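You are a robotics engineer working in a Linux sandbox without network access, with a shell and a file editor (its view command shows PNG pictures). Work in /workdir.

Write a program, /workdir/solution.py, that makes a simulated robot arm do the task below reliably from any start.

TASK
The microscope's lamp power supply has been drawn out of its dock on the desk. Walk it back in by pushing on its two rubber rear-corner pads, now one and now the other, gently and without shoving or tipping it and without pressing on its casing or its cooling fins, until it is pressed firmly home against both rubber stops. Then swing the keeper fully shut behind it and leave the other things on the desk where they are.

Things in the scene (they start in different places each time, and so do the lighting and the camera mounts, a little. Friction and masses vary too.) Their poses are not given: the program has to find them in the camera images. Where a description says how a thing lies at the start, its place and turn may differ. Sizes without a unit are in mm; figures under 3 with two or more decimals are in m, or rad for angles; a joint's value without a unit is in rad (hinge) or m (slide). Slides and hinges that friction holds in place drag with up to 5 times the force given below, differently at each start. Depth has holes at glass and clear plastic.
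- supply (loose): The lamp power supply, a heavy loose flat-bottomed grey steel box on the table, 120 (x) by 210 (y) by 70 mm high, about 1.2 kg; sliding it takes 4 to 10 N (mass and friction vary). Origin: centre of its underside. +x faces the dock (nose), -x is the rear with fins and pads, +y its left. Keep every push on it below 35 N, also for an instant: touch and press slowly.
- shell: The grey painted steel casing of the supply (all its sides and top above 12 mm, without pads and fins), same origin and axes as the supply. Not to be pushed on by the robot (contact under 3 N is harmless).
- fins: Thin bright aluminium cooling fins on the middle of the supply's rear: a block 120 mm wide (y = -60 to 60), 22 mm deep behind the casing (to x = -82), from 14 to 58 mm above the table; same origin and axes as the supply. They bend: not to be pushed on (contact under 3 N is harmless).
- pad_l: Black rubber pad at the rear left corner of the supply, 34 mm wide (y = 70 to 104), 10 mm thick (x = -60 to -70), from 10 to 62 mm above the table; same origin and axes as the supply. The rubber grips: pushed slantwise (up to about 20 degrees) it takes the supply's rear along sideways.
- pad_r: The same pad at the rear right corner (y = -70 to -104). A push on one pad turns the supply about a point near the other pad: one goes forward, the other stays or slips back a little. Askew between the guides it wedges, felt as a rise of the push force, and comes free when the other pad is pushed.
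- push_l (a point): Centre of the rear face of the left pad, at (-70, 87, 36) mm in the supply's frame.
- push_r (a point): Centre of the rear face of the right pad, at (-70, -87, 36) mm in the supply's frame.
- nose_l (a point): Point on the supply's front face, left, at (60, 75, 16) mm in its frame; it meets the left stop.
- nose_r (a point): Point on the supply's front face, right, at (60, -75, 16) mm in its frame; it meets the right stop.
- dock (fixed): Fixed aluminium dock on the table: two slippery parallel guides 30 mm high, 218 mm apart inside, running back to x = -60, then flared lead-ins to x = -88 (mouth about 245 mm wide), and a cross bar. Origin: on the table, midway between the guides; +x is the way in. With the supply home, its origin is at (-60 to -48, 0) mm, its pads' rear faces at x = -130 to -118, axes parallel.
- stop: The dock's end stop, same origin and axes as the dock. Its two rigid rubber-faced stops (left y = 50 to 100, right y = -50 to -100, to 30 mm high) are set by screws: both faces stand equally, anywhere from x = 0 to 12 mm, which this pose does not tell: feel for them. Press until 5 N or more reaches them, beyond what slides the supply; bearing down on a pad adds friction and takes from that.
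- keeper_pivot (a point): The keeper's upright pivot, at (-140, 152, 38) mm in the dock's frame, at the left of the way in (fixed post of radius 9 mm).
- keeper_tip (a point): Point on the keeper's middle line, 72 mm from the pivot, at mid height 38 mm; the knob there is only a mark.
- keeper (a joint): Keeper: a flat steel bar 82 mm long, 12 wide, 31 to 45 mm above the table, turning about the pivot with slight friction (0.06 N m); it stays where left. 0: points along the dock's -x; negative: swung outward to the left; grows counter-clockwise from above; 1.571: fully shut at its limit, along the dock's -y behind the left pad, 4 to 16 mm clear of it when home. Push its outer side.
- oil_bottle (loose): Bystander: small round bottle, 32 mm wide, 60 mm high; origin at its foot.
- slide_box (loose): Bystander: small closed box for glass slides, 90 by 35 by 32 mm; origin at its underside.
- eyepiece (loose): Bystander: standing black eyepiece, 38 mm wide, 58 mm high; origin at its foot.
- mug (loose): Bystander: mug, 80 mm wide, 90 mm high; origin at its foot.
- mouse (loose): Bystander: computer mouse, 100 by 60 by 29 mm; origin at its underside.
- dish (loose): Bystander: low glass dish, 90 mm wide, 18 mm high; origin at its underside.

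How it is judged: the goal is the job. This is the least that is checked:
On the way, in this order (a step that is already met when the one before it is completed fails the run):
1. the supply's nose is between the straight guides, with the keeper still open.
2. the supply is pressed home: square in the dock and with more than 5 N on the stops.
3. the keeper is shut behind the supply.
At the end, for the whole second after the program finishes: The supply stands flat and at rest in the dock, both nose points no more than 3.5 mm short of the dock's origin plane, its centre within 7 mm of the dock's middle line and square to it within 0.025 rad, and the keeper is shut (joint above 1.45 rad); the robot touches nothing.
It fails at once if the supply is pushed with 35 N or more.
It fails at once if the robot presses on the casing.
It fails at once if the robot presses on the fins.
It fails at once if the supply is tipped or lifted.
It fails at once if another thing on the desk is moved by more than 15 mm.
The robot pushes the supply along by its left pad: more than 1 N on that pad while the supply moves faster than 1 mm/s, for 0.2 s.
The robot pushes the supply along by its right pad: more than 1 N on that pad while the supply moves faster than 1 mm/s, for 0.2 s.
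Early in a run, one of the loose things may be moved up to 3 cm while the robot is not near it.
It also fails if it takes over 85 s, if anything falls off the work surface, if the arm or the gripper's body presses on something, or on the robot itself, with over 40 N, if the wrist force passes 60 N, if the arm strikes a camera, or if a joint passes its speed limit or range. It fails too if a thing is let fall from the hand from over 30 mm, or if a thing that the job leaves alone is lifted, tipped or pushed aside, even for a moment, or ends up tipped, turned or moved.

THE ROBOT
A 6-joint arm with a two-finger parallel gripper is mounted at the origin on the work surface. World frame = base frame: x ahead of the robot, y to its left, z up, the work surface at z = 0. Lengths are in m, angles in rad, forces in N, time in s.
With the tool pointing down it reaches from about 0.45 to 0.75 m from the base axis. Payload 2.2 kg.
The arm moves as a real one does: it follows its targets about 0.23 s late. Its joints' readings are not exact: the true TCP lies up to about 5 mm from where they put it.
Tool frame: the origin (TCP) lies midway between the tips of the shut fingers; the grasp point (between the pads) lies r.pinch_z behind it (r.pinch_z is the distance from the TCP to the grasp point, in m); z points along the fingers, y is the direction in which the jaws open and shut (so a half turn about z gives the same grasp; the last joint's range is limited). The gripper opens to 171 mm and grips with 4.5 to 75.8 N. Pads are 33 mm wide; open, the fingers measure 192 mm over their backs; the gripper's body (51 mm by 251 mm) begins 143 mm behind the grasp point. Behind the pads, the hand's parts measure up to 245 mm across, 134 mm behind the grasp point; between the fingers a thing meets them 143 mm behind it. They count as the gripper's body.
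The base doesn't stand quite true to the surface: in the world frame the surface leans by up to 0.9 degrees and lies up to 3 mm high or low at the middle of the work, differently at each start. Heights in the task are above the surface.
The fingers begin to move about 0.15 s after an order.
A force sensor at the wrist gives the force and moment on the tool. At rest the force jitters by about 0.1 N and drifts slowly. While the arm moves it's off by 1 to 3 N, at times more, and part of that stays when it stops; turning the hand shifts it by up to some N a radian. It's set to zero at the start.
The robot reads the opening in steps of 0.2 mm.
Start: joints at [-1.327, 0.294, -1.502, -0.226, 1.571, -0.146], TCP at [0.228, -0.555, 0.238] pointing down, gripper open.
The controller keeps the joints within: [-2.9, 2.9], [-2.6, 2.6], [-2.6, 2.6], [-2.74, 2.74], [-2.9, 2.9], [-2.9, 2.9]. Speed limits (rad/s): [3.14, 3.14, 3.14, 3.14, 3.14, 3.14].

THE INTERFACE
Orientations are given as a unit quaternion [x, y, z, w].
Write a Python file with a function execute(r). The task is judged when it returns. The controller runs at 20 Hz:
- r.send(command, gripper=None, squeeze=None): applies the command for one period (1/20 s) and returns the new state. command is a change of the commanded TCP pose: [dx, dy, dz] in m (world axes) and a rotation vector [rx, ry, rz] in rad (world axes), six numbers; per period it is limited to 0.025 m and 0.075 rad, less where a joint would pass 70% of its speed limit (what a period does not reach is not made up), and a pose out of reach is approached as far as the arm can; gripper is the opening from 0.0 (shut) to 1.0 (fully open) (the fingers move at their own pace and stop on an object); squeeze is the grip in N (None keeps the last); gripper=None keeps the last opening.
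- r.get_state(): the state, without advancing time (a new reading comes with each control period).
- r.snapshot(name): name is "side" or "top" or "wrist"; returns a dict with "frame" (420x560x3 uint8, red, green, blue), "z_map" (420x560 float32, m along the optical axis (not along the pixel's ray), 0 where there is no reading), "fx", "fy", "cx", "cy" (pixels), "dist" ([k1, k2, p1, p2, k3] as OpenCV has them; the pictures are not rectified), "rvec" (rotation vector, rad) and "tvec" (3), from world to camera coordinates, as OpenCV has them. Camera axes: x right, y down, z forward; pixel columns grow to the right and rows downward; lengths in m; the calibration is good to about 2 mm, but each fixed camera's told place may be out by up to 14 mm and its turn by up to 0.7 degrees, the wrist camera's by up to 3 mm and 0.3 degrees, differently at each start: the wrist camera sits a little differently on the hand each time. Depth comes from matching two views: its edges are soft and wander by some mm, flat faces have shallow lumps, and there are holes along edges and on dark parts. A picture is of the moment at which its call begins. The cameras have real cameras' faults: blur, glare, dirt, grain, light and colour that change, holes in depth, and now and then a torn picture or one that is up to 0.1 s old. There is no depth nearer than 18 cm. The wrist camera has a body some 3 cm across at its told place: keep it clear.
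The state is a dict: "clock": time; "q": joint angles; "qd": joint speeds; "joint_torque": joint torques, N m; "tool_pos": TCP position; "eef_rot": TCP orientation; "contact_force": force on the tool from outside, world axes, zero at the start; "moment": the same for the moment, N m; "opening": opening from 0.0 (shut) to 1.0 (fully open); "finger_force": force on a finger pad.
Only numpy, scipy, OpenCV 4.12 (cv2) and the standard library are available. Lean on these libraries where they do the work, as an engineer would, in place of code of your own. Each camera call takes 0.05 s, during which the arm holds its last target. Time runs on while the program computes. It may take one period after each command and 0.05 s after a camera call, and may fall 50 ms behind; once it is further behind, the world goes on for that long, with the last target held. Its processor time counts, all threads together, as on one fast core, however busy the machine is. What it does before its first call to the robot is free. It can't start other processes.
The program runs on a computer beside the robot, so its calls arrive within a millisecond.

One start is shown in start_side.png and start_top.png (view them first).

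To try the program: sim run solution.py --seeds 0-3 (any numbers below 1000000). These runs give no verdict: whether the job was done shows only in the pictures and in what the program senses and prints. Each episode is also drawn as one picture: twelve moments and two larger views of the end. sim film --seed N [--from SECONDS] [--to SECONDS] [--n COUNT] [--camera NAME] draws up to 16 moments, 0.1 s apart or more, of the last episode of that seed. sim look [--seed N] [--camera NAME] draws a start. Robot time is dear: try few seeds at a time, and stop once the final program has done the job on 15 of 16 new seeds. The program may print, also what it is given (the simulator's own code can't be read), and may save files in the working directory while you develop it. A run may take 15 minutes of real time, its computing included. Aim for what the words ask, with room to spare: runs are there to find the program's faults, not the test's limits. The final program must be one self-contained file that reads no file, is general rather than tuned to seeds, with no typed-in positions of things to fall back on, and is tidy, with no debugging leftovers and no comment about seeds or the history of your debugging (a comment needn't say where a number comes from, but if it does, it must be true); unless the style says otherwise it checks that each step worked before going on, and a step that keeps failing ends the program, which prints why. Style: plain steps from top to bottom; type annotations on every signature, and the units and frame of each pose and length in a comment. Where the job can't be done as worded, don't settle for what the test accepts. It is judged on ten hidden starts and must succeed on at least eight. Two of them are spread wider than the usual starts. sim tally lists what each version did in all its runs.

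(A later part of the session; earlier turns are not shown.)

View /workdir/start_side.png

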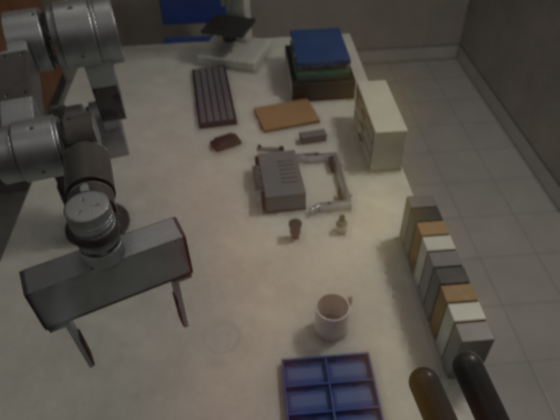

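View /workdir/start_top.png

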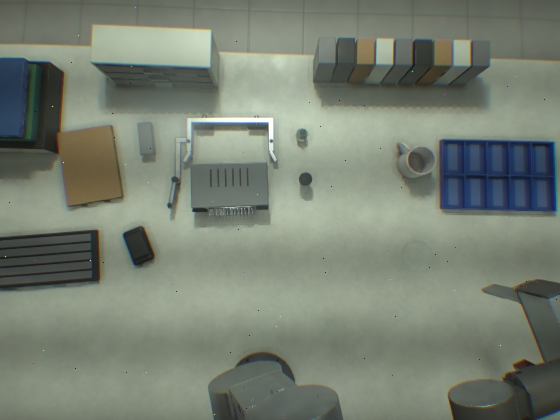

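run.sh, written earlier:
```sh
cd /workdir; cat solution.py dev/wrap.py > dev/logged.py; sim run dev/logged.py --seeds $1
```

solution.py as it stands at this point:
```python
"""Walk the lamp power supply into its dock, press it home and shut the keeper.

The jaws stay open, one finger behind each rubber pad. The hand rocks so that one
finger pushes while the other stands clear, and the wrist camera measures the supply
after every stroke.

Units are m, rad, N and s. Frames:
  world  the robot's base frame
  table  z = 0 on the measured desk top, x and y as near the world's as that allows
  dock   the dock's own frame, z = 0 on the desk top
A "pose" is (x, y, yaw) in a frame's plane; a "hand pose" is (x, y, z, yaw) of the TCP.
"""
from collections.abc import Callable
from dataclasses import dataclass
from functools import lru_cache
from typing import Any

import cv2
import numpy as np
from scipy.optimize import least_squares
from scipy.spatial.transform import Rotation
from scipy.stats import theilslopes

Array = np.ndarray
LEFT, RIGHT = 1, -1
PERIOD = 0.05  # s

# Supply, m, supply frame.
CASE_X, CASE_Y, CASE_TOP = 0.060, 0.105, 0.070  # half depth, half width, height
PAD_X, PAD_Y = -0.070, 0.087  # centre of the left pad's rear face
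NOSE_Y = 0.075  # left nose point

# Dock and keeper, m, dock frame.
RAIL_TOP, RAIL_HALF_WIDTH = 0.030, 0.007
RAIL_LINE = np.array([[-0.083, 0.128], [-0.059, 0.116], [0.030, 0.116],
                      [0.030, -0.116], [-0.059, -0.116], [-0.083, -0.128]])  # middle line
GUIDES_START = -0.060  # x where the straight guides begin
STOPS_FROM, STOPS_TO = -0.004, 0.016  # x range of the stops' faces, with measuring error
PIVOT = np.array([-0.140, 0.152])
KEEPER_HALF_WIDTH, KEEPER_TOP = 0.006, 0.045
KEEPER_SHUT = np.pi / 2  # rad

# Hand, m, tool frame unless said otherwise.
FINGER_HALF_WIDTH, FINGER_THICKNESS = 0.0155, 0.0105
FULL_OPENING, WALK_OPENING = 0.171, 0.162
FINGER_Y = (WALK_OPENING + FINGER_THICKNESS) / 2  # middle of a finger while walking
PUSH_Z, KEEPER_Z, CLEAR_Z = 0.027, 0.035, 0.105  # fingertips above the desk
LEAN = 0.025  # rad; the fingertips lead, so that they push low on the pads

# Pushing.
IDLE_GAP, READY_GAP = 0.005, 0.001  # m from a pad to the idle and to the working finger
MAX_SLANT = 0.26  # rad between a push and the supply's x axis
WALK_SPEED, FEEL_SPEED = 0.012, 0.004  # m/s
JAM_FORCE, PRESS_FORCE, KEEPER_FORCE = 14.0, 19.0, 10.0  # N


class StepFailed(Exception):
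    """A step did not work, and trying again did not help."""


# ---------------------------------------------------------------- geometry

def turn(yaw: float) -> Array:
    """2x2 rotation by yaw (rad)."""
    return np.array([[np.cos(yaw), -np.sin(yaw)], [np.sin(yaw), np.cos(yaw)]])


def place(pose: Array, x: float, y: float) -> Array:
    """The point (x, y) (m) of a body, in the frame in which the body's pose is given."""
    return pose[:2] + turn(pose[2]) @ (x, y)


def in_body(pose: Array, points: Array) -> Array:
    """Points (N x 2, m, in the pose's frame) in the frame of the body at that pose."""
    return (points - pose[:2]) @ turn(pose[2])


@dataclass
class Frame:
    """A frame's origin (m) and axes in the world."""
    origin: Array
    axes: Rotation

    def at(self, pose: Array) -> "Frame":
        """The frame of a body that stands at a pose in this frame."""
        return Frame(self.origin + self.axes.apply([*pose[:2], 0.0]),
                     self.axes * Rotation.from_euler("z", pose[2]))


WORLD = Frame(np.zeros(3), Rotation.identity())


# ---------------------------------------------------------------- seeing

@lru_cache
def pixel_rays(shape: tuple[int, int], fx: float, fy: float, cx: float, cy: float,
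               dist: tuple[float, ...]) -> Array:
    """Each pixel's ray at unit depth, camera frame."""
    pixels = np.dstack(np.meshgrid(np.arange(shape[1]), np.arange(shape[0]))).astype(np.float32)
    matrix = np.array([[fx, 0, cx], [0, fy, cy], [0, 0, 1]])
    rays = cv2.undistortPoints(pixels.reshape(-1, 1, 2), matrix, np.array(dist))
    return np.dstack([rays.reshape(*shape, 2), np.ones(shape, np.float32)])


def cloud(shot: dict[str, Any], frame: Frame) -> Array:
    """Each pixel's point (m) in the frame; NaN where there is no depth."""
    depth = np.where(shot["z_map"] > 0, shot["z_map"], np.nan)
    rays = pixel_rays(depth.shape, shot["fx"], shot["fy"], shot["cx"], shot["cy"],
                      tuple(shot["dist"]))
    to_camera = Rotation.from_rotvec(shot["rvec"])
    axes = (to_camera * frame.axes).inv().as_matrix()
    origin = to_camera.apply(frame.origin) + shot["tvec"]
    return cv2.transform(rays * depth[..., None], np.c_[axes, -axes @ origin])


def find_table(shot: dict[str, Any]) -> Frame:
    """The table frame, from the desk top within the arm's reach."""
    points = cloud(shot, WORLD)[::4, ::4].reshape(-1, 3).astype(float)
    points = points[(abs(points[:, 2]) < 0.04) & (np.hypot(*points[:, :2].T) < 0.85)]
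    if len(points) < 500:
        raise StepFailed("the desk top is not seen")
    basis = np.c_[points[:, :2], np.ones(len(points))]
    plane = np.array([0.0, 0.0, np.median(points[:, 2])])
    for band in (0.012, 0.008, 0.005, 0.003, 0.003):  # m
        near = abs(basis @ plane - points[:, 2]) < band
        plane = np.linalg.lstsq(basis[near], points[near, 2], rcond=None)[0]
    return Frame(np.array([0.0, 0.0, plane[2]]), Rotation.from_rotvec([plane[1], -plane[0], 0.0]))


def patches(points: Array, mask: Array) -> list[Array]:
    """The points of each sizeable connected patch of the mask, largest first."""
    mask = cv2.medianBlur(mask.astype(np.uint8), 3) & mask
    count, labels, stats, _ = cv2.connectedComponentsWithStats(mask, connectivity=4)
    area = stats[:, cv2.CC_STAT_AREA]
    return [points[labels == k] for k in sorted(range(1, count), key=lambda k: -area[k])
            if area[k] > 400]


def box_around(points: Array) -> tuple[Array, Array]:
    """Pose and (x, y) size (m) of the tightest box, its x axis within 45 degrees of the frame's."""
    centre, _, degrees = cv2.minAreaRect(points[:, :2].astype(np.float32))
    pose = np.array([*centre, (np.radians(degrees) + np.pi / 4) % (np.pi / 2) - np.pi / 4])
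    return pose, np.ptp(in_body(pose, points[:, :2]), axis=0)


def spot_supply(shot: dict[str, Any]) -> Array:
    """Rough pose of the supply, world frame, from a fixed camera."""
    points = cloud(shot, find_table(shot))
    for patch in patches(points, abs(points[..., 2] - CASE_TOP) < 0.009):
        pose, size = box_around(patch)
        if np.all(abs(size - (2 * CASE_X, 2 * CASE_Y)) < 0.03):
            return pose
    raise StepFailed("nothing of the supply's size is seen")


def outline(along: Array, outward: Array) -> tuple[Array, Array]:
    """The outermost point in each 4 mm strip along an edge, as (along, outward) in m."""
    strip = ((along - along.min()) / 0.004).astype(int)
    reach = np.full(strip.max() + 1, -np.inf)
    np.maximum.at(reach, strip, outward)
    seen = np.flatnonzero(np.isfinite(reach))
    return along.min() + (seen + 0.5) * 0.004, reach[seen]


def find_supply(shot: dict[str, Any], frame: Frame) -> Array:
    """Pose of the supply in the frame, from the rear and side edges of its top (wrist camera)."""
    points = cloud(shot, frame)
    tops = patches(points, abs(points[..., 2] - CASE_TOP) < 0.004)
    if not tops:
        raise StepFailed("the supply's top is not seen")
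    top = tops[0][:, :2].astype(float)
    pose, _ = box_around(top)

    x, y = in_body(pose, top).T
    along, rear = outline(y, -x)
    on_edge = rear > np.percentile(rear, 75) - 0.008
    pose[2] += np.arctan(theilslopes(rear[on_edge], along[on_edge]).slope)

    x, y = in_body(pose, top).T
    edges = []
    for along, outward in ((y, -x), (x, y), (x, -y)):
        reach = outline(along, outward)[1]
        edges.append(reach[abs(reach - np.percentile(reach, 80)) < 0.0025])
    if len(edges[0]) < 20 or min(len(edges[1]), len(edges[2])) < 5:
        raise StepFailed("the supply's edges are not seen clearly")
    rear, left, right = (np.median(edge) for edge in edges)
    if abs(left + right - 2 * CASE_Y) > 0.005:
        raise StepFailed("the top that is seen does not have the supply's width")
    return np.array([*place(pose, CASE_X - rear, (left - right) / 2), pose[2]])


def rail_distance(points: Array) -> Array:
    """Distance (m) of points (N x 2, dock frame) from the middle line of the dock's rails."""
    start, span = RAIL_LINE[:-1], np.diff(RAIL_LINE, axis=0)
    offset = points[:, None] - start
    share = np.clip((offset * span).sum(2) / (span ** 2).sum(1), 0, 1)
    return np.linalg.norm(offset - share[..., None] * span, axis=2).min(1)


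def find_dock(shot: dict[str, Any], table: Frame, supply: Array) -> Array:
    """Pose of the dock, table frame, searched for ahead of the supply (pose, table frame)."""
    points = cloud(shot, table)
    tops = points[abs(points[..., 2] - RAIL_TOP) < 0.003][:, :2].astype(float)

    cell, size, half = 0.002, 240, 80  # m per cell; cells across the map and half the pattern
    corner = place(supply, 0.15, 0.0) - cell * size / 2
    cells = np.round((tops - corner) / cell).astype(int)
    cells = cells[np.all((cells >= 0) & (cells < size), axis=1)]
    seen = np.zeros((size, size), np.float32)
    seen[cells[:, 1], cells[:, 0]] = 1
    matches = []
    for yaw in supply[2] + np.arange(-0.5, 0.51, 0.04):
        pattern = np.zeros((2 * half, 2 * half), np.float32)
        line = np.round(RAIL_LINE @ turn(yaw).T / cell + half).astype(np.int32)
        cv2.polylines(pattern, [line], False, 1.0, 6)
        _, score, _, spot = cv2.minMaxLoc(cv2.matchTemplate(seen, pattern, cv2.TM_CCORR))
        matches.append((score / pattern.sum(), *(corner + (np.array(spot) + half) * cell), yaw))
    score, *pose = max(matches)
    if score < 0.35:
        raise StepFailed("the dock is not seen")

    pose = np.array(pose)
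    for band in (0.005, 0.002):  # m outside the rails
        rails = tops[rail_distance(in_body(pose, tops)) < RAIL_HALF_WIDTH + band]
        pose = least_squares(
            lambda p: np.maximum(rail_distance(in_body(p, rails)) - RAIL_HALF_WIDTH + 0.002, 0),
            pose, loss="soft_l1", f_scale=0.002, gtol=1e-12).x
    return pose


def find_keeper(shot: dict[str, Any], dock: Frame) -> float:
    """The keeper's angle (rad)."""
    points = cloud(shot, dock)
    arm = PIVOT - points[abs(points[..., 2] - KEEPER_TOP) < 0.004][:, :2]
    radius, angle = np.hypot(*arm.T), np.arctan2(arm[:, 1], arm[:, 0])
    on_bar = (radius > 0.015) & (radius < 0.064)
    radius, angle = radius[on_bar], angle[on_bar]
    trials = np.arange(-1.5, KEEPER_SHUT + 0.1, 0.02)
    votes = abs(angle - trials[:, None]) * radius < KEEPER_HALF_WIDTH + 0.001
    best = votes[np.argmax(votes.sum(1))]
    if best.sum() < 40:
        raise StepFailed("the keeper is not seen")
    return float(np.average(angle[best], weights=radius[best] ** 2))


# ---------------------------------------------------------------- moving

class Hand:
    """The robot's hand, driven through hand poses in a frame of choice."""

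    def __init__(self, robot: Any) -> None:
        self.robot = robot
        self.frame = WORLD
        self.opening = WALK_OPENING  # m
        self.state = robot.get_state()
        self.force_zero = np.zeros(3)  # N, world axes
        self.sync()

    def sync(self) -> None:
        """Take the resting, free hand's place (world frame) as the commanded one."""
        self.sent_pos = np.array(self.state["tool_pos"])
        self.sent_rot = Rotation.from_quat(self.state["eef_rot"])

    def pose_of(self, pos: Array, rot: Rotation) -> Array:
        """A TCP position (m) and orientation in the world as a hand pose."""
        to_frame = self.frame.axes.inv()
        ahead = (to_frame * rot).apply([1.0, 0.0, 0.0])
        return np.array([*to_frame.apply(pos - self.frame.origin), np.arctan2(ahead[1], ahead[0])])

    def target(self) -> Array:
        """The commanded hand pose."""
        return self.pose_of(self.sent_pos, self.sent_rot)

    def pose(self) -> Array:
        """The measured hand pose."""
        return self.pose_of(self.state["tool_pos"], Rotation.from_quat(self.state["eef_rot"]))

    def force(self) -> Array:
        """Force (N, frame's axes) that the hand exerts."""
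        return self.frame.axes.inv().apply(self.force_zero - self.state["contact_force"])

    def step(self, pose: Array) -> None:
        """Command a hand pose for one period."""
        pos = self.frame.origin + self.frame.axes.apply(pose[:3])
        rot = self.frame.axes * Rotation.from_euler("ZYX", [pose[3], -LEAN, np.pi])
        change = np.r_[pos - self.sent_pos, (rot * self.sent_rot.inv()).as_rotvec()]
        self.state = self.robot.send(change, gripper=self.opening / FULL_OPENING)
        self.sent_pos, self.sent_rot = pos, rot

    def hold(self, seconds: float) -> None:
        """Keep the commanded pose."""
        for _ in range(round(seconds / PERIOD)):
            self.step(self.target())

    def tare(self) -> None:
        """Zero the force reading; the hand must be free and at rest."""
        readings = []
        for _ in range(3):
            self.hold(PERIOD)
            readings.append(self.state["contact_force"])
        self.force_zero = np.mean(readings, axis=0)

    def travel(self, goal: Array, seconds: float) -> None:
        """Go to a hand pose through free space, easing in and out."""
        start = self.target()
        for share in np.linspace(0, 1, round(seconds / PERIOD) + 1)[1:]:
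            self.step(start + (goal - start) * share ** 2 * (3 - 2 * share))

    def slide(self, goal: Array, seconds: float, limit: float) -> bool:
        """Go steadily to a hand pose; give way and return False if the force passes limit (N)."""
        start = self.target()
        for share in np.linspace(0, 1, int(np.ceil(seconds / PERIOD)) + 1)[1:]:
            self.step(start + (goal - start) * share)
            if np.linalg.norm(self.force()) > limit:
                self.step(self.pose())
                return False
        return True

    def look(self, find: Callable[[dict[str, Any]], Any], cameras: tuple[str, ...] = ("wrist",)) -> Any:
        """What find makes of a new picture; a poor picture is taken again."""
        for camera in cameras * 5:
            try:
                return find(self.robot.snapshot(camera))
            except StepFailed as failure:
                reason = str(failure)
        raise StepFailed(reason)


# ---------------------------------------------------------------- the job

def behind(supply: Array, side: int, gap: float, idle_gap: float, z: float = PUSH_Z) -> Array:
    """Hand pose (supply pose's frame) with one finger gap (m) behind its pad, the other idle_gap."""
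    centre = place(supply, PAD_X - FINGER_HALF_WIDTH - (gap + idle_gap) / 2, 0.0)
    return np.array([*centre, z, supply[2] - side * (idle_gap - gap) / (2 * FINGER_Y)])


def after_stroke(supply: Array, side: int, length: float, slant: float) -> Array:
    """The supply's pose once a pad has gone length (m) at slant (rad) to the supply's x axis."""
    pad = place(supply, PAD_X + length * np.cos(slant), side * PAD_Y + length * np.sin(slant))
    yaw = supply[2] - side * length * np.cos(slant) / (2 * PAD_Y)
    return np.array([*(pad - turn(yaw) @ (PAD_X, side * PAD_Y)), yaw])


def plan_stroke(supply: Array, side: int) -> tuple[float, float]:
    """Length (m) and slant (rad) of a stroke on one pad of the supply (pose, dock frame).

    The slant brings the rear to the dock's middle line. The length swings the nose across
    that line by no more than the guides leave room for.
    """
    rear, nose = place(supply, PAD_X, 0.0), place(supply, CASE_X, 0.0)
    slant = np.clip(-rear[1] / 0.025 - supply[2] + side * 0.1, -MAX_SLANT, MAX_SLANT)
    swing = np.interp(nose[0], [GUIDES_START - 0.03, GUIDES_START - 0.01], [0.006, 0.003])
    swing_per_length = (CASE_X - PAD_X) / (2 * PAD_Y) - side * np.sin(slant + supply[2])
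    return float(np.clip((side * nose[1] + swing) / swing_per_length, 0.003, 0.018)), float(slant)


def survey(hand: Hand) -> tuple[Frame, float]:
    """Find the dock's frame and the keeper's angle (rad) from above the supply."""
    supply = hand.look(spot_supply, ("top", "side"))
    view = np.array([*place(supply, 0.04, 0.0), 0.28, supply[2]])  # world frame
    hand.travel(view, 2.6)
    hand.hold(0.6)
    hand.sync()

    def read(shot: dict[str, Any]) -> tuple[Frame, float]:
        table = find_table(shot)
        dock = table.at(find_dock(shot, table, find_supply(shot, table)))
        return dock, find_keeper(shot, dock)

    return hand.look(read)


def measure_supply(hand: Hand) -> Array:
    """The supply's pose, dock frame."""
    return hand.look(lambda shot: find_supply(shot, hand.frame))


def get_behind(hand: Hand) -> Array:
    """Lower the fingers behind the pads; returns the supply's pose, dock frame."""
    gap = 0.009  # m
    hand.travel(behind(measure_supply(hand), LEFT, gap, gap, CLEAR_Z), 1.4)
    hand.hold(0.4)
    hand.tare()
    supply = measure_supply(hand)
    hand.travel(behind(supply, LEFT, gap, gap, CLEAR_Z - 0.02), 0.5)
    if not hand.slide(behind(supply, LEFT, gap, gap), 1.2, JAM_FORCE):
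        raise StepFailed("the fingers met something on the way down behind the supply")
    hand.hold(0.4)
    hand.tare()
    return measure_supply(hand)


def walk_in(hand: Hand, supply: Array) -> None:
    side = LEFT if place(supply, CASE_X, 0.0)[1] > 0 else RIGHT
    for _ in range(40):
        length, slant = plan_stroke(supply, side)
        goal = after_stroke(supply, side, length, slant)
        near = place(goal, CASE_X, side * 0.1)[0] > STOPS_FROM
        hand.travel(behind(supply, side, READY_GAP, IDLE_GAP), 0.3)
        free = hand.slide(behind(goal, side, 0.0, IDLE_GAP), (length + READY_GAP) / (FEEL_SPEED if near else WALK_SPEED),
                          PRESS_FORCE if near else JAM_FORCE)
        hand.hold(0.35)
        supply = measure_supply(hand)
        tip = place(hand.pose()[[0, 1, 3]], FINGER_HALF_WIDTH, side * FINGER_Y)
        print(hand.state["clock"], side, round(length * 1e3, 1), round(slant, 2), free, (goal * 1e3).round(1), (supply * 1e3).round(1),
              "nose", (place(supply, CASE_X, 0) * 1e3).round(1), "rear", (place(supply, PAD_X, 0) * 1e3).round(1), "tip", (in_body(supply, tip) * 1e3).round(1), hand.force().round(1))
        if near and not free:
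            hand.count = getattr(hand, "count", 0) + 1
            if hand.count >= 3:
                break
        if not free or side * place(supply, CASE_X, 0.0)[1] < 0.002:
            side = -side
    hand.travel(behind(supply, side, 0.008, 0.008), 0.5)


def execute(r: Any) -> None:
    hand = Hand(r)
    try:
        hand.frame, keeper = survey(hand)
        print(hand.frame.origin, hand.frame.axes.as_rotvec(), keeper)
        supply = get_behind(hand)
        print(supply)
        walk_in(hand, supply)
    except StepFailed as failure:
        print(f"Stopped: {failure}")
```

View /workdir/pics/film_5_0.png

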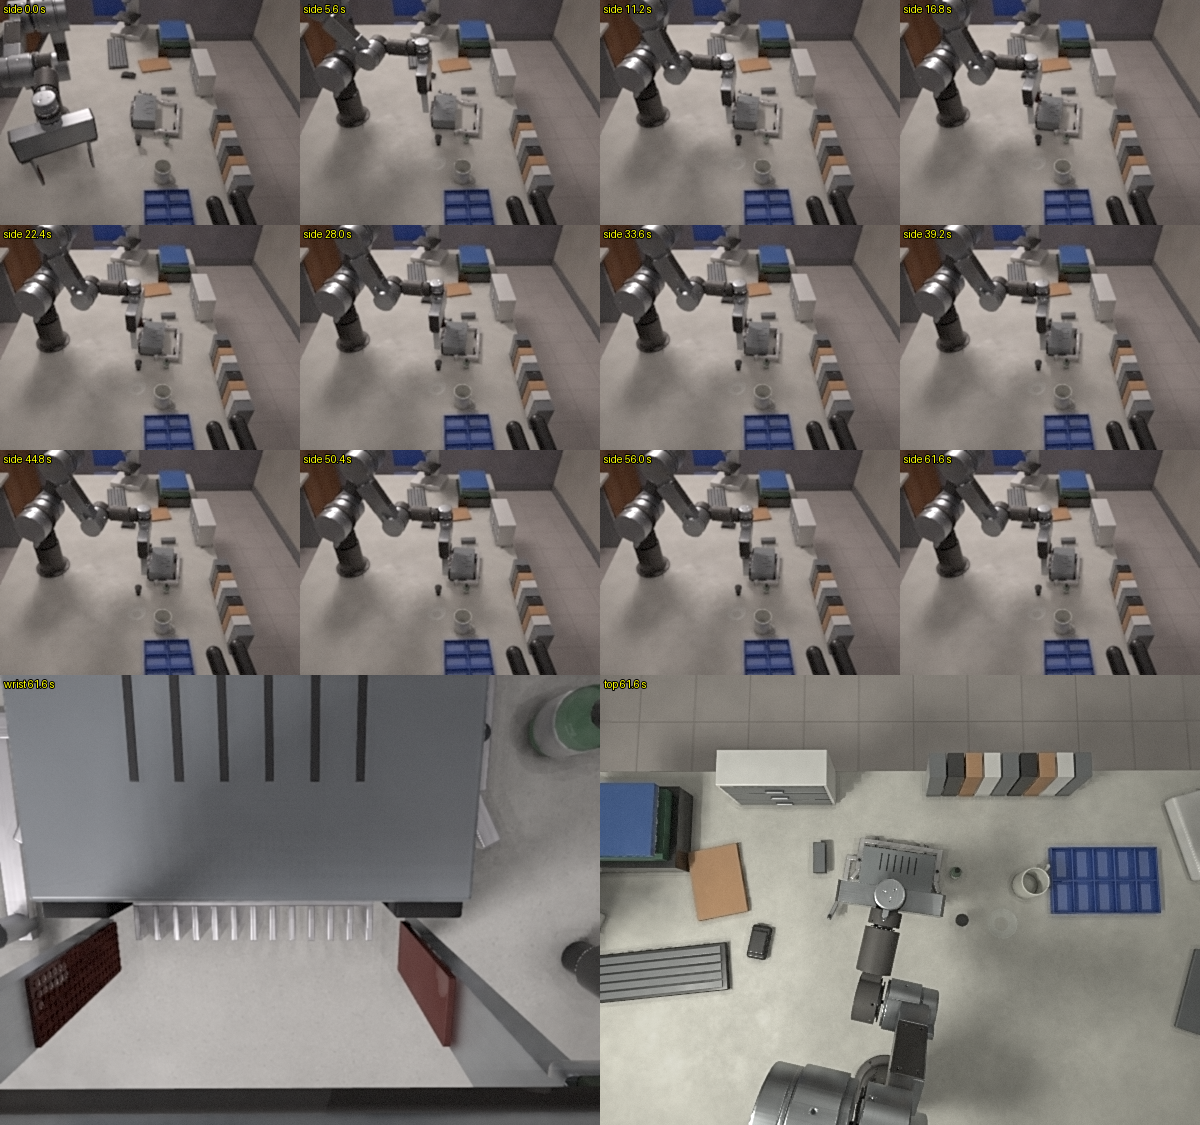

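```bash
cd /workdir; python3 - <<'E'
s=open('solution.py').read()
i=s.index('# ---------------------------------------------------------------- the job')
s=s[:i]+'''# ---------------------------------------------------------------- the job

def behind(hand: Hand, supply: Array, side: int, gap: float, idle_gap: float,
           z: float = PUSH_Z) -> Array:
    """Hand pose (dock frame) with one finger gap (m) behind its pad and the other idle_gap."""
    centre = place(supply, PAD_X - hand.finger_front - (gap + idle_gap) / 2, 0.0)
    return np.array([*centre, z, supply[2] - side * (idle_gap - gap) / (2 * FINGER_Y)])


def after_stroke(supply: Array, side: int, length: float, slant: float) -> Array:
    """The supply's pose once a pad has gone length (m) at slant (rad) to the supply's x axis."""
    pad = place(supply, PAD_X + length * np.cos(slant), side * PAD_Y + length * np.sin(slant))
    yaw = supply[2] - side * length * np.cos(slant) * TURN_PER_LENGTH
    return np.array([*(pad - turn(yaw) @ (PAD_X, side * PAD_Y)), yaw])


def plan_stroke(supply: Array, side: int) -> tuple[float, float]:
    """Length (m) and slant (rad) of a stroke on one pad of the supply (pose, dock frame).

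    The slant brings the rear to the dock's middle line. The length swings the nose across
    that line by no more than the guides leave room for.
    """
    rear, nose = place(supply, PAD_X, 0.0), place(supply, CASE_X, 0.0)
    slant = np.clip(-rear[1] / 0.025 - supply[2] + side * 0.1, -MAX_SLANT, MAX_SLANT)
    swing = np.interp(nose[0], [GUIDES_START - 0.03, GUIDES_START - 0.01], [0.005, 0.003])
    swing_per_length = (CASE_X - PAD_X) * TURN_PER_LENGTH - side * np.sin(slant + supply[2])
    length = (side * nose[1] + swing) / max(swing_per_length, 0.2)
    return float(np.clip(length, 0.004, 0.018)), float(slant)


def survey(hand: Hand) -> tuple[Frame, float]:
    """Find the dock's frame and the keeper's angle (rad) from above the supply."""
    supply = hand.look(spot_supply, ("top", "side"))
    view = np.array([*place(supply, 0.04, 0.0), 0.28, supply[2]])  # world frame
    hand.travel(view, 2.6)
    hand.hold(0.6)
    hand.sync()

    def read(shot: dict[str, Any]) -> tuple[Frame, float]:
        table = find_table(shot)
        dock = table.at(find_dock(shot, table, find_supply(shot, table)))
        return dock, find_keeper(shot, dock)

    return hand.look(read)


def measure_supply(hand: Hand) -> Array:
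    """The supply's pose, dock frame."""
    return hand.look(lambda shot: find_supply(shot, hand.frame))


def get_behind(hand: Hand) -> Array:
    """Lower the fingers behind the pads; returns the supply's pose, dock frame."""
    gap = 0.008  # m
    hand.travel(behind(hand, measure_supply(hand), LEFT, gap, gap, CLEAR_Z), 1.4)
    hand.hold(0.4)
    hand.tare()
    supply = measure_supply(hand)
    hand.travel(behind(hand, supply, LEFT, gap, gap, CLEAR_Z - 0.02), 0.5)
    if not hand.slide(behind(hand, supply, LEFT, gap, gap), 1.2, JAM_FORCE):
        raise StepFailed("the fingers met something on the way down behind the supply")
    hand.hold(0.4)
    hand.tare()
    return measure_supply(hand)


def walk_in(hand: Hand, supply: Array) -> tuple[Array, int]:
    """Stroke the pads in turn until a stop is felt; returns the supply's pose and the last side."""
    side = LEFT if place(supply, CASE_X, 0.0)[1] > 0 else RIGHT
    stalls = 0
    while stalls < 4:
        length, slant = plan_stroke(supply, side)
        goal = after_stroke(supply, side, length, slant)
        may_strike = (place(goal, CASE_X, side * CASE_Y)[0] > STOPS_FROM
                      or abs(place(supply, CASE_X, 0.0)[1]) > 0.008)
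        seconds = (length + READY_GAP) / (FEEL_SPEED if may_strike else WALK_SPEED)
        hand.travel(behind(hand, supply, side, READY_GAP, IDLE_GAP), 0.3)
        free = (hand.slide(behind(hand, goal, side, 0.0, IDLE_GAP), seconds, JAM_FORCE)
                and hand.slide(hand.target(), 0.35, JAM_FORCE))
        if not free:
            hand.hold(0.25)
        before, supply = supply, measure_supply(hand)
        tip = place(hand.pose()[[0, 1, 3]], hand.finger_front, side * FINGER_Y)
        print("%.1f" % hand.state["clock"], side, round(length * 1e3, 1), round(slant, 2), free, (supply * 1e3).round(1), "nose %.1f rear %.1f" % (place(supply, CASE_X, 0)[1] * 1e3, place(supply, PAD_X, 0)[1] * 1e3), "tip", (in_body(supply, tip) * 1e3).round(1), hand.force().round(1))  # DEV

        if not free and place(supply, CASE_X, side * CASE_Y)[0] > STOPS_FROM:
            return supply, side
        if place(supply, CASE_X, 0.0)[0] > STOPS_TO:
            raise StepFailed("the supply is past where the stops can be, and none was felt")
        stalls = stalls + 1 if supply[0] - before[0] < 0.0008 else 0
        if free and not stalls:
            # The finger rests on its pad, which tells where its front is for the camera.
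            hand.finger_front += 0.5 * (PAD_X - in_body(supply, tip)[0])
        if not free or side * place(supply, CASE_X, 0.0)[1] < 0.002:
            side = -side
    raise StepFailed("the supply is stuck: neither pad moves it on")


def press(hand: Hand, supply: Array, side: int) -> bool:
    """Press one pad straight ahead, without bearing down on it; True if the force was held."""
    hand.travel(behind(hand, supply, side, 2 * READY_GAP, IDLE_GAP), 0.3)
    hand.hold(0.3)
    hand.tare()
    shift = np.array([-2 * READY_GAP, 0.0, 0.0])  # m, of the finger from its pad, dock frame
    held = 0.0  # s
    for _ in range(round(6.0 / PERIOD)):
        error = np.array([PRESS_FORCE, 0.0, 0.0]) - hand.force()
        shift += np.clip(PRESS_GAIN * error, -FEEL_SPEED, FEEL_SPEED) * PERIOD
        hand.step(behind(hand, supply, side, -shift[0], IDLE_GAP) + (0.0, *shift[1:], 0.0))
        held = held + PERIOD if np.all(abs(error) < 3.0) else 0.0
        if held > 0.4:
            break
    print("%.1f" % hand.state["clock"], "press", side, held, (shift * 1e3).round(1), hand.force().round(1))  # DEV
    return held > 0.4


def is_home(supply: Array) -> bool:
    """Whether the supply (pose, dock frame) stands square, centred and as far in as the stops."""
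    return abs(supply[2]) < 0.015 and abs(supply[1]) < 0.006 and supply[0] + CASE_X > STOPS_FROM


def press_home(hand: Hand, supply: Array, side: int) -> Array:
    """Press the pads in turn until both have held with the supply home; returns its pose."""
    firm = 0
    for _ in range(5):
        side = -side
        held = press(hand, supply, side)
        supply = measure_supply(hand)
        print((supply * 1e3).round(1))  # DEV
        firm = firm + 1 if held and is_home(supply) else 0
        if firm == 2:
            return supply
    raise StepFailed("the supply does not seat squarely against both stops")


def beside_keeper(angle: float, z: float = KEEPER_Z) -> Array:
    """Hand pose (dock frame) at which the shut fingers touch the keeper at angle (rad)."""
    stand_off = (KEEPER_HALF_WIDTH + FINGER_HALF_WIDTH * abs(np.sin(angle))
                 + FINGER_THICKNESS * abs(np.cos(angle)))
    return np.array([*place(np.array([*PIVOT, angle]), -KEEPER_RADIUS, stand_off), z, 0.0])


def shut_keeper(hand: Hand, angle: float) -> None:
    """Sweep the keeper from angle (rad) to its limit with the shut fingers, and lift them clear."""
    angle -= 0.18
    hand.opening = 0.0
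    hand.travel(beside_keeper(angle, CLEAR_Z), 1.2)
    hand.travel(beside_keeper(angle, KEEPER_TOP + 0.015), 0.6)
    hand.hold(0.25)
    hand.tare()
    if not hand.slide(beside_keeper(angle), 0.8, JAM_FORCE):
        raise StepFailed("the fingers met something on the way down beside the keeper")
    hand.hold(0.2)
    while angle < KEEPER_SHUT + 0.15:
        speed = np.interp(angle, [KEEPER_SHUT - 0.3, KEEPER_SHUT - 0.08], [SWEEP_SPEED, FEEL_SPEED])
        angle += speed / KEEPER_RADIUS * PERIOD
        if not hand.slide(beside_keeper(angle), PERIOD, KEEPER_FORCE):
            break
    print("%.1f" % hand.state["clock"], "keeper", angle, hand.force().round(1))  # DEV
    hand.hold(0.2)
    hand.travel(beside_keeper(angle - 0.2), 0.5)
    hand.travel(beside_keeper(angle - 0.2, CLEAR_Z), 0.7)


def execute(r: Any) -> None:
    """Dock the supply and shut the keeper."""
    hand = Hand(r)
    try:
        hand.frame, keeper = survey(hand)
        print(hand.frame.origin, hand.frame.axes.as_rotvec(), keeper)  # DEV
        supply = get_behind(hand)
        print(supply)  # DEV
        supply, side = walk_in(hand, supply)
        supply = press_home(hand, supply, side)
        hand.travel(behind(hand, supply, LEFT, 0.012, 0.012), 0.7)
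        hand.travel(behind(hand, supply, LEFT, 0.012, 0.012, CLEAR_Z), 0.8)
        shut_keeper(hand, keeper)
        hand.opening = FULL_OPENING
        hand.travel(np.array([-0.13, 0.06, 0.19, 0.0]), 1.0)
        hand.hold(0.5)
        print(hand.look(lambda shot: (find_keeper(shot, hand.frame), find_supply(shot, hand.frame))))
    except StepFailed as failure:
        print(f"Stopped: {failure}")
'''
s=s.replace('''WALK_SPEED, FEEL_SPEED = 0.012, 0.004  # m/s
JAM_FORCE, PRESS_FORCE, KEEPER_FORCE = 14.0, 19.0, 10.0  # N
''','''TURN_PER_LENGTH = 0.88 / (2 * PAD_Y)  # rad/m; the supply turns about a point beyond the idle pad
WALK_SPEED, FEEL_SPEED, SWEEP_SPEED = 0.014, 0.006, 0.045  # m/s
JAM_FORCE, PRESS_FORCE, KEEPER_FORCE = 12.0, 21.0, 12.0  # N
PRESS_GAIN = np.array([0.25, 0.1, 0.15]) * 1e-3  # m/s per N of force error, dock axes
KEEPER_RADIUS = 0.064  # m from the pivot to where the fingers pass
''')
s=s.replace('''        self.state = robot.get_state()
''','''        self.finger_front = FINGER_HALF_WIDTH  # m ahead of the TCP, as the wrist camera sees it
        self.state = robot.get_state()
''')
open('solution.py','w').write(s)
E
bash dev/run.sh 1
```

```text
seed 1: ran (77.41 s, 0.21 s of it while the program computed)
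  peaks (forces smoothed over 0.04 s; joint_speed as a share of its limit): {'wrist_N': 26.65, 'joint_speed': 0.27}
  printed:
    [ 0.69669754 -0.04781361 -0.00570298] [-0.00092193  0.01936027  0.14549042] -0.33591744848721683
    [-0.16510885 -0.00093538 -0.02426526]
    9.5 -1 14.0 -0.11 True [-157.6    2.9   52.7] nose 6.1 rear -0.8 tip [-70.4 -85.7] [1.6 0.1 0.1]
    11.6 1 18.0 0.08 True [-148.1   -1.9  -40.9] nose -4.3 rear 1.0 tip [-69.8  86.6] [ 1.6 -0.5  0.1]
    13.7 -1 17.6 -0.1 True [-139.     2.9   54.2] nose 6.1 rear -0.9 tip [-69.9 -86. ] [1.1 0.2 0.3]
    15.8 1 18.0 0.08 True [-129.5   -1.8  -39. ] nose -4.2 rear 0.9 tip [-69.8  86.6] [ 0.9 -0.5  1.3]
    17.6 -1 13.7 -0.1 True [-122.1    1.7   35.2] nose 3.8 rear -0.7 tip [-70.2 -85.7] [ 1.7  0.6 -0.8]
    19.3 1 12.9 0.09 True [-115.3   -1.7  -27.8] nose -3.4 rear 0.2 tip [-69.6  86.8] [ 2.1 -0.3 -0.3]
    20.9 -1 11.6 -0.08 True [-108.9    1.5   35.9] nose 3.7 rear -1.0 tip [-70.4 -85.6] [1.7 0.7 0.7]
    22.6 1 12.9 0.1 True [-102.2   -1.6  -29.3] nose -3.3 rear 0.5 tip [-69.7  86.4] [ 2.3 -0.9 -2.1]
    24.3 -1 11.8 -0.09 True [-95.9   1.7  33.6] nose 3.7 rear -0.6 tip [-70.2 -85.9] [1.6 0.8 0.1]
    26.0 1 12.7 0.09 True [-89.2  -1.8 -29.4] nose -3.5 rear 0.3 tip [-69.8  86.7] [ 2.1 -1.  -1.5]
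    27.6 -1 12.0 -0.08 True [-82.7   1.4  36.6] nose 3.6 rear -1.2 tip [-70.4 -85.5] [1.1 0.6 1.1]
    29.3 1 12.9 0.11 True [-76.   -1.7 -29.8] nose -3.5 rear 0.4 tip [-69.8  86.4] [ 1.6 -0.6 -1.6]
    31.0 -1 12.0 -0.09 True [-69.7   1.6  36. ] nose 3.7 rear -0.9 tip [-70.2 -85.7] [1.3 0.6 0.6]
    34.0 1 12.9 0.1 True [-63.   -1.5 -30.9] nose -3.4 rear 0.6 tip [-69.6  86.3] [ 1.8 -0.7 -1.4]
    36.9 -1 12.0 -0.09 True [-56.5   1.9  35.9] nose 4.0 rear -0.6 tip [-70.2 -85.7] [1.7 0.4 1.2]
    40.0 1 13.2 0.09 True [-50.1  -1.4 -25.9] nose -3.0 rear 0.4 tip [-69.6  86.6] [ 9.8 -0.7 -6.8]
    42.0 -1 11.0 -0.09 False [-48.   -0.5   6.4] nose -0.2 rear -1.0 tip [-70.3 -85.5] [ 8.9 -2.6 -7.4]
    48.8 press 1 0.0 [8.8 0.3 6.6] [18.4 -0.9 -4.1]
    [-47.5  -0.4   0.3]
    55.6 press -1 0.0 [8.4 1.  5.4] [18.4 -0.1 -3.4]
    [-48.5  -1.2  10.8]
    62.4 press 1 0.0 [9.7 0.3 6.4] [18.2 -0.7 -4. ]
    [-47.6  -0.5   0.5]
    69.2 press -1 0.0 [8.4 1.  5.4] [18.5  0.1 -3.3]
    [-48.4  -1.    8.9]
    76.0 press 1 0.0 [9.6 0.3 6.5] [18.3 -1.2 -4.1]
    [-47.5  -0.5   0.1]
    Stopped: the supply does not seat squarely against both stops
    log 218224392
seed 1 drawn, picture: /workdir/pics/film_6_1.png
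1 run
```

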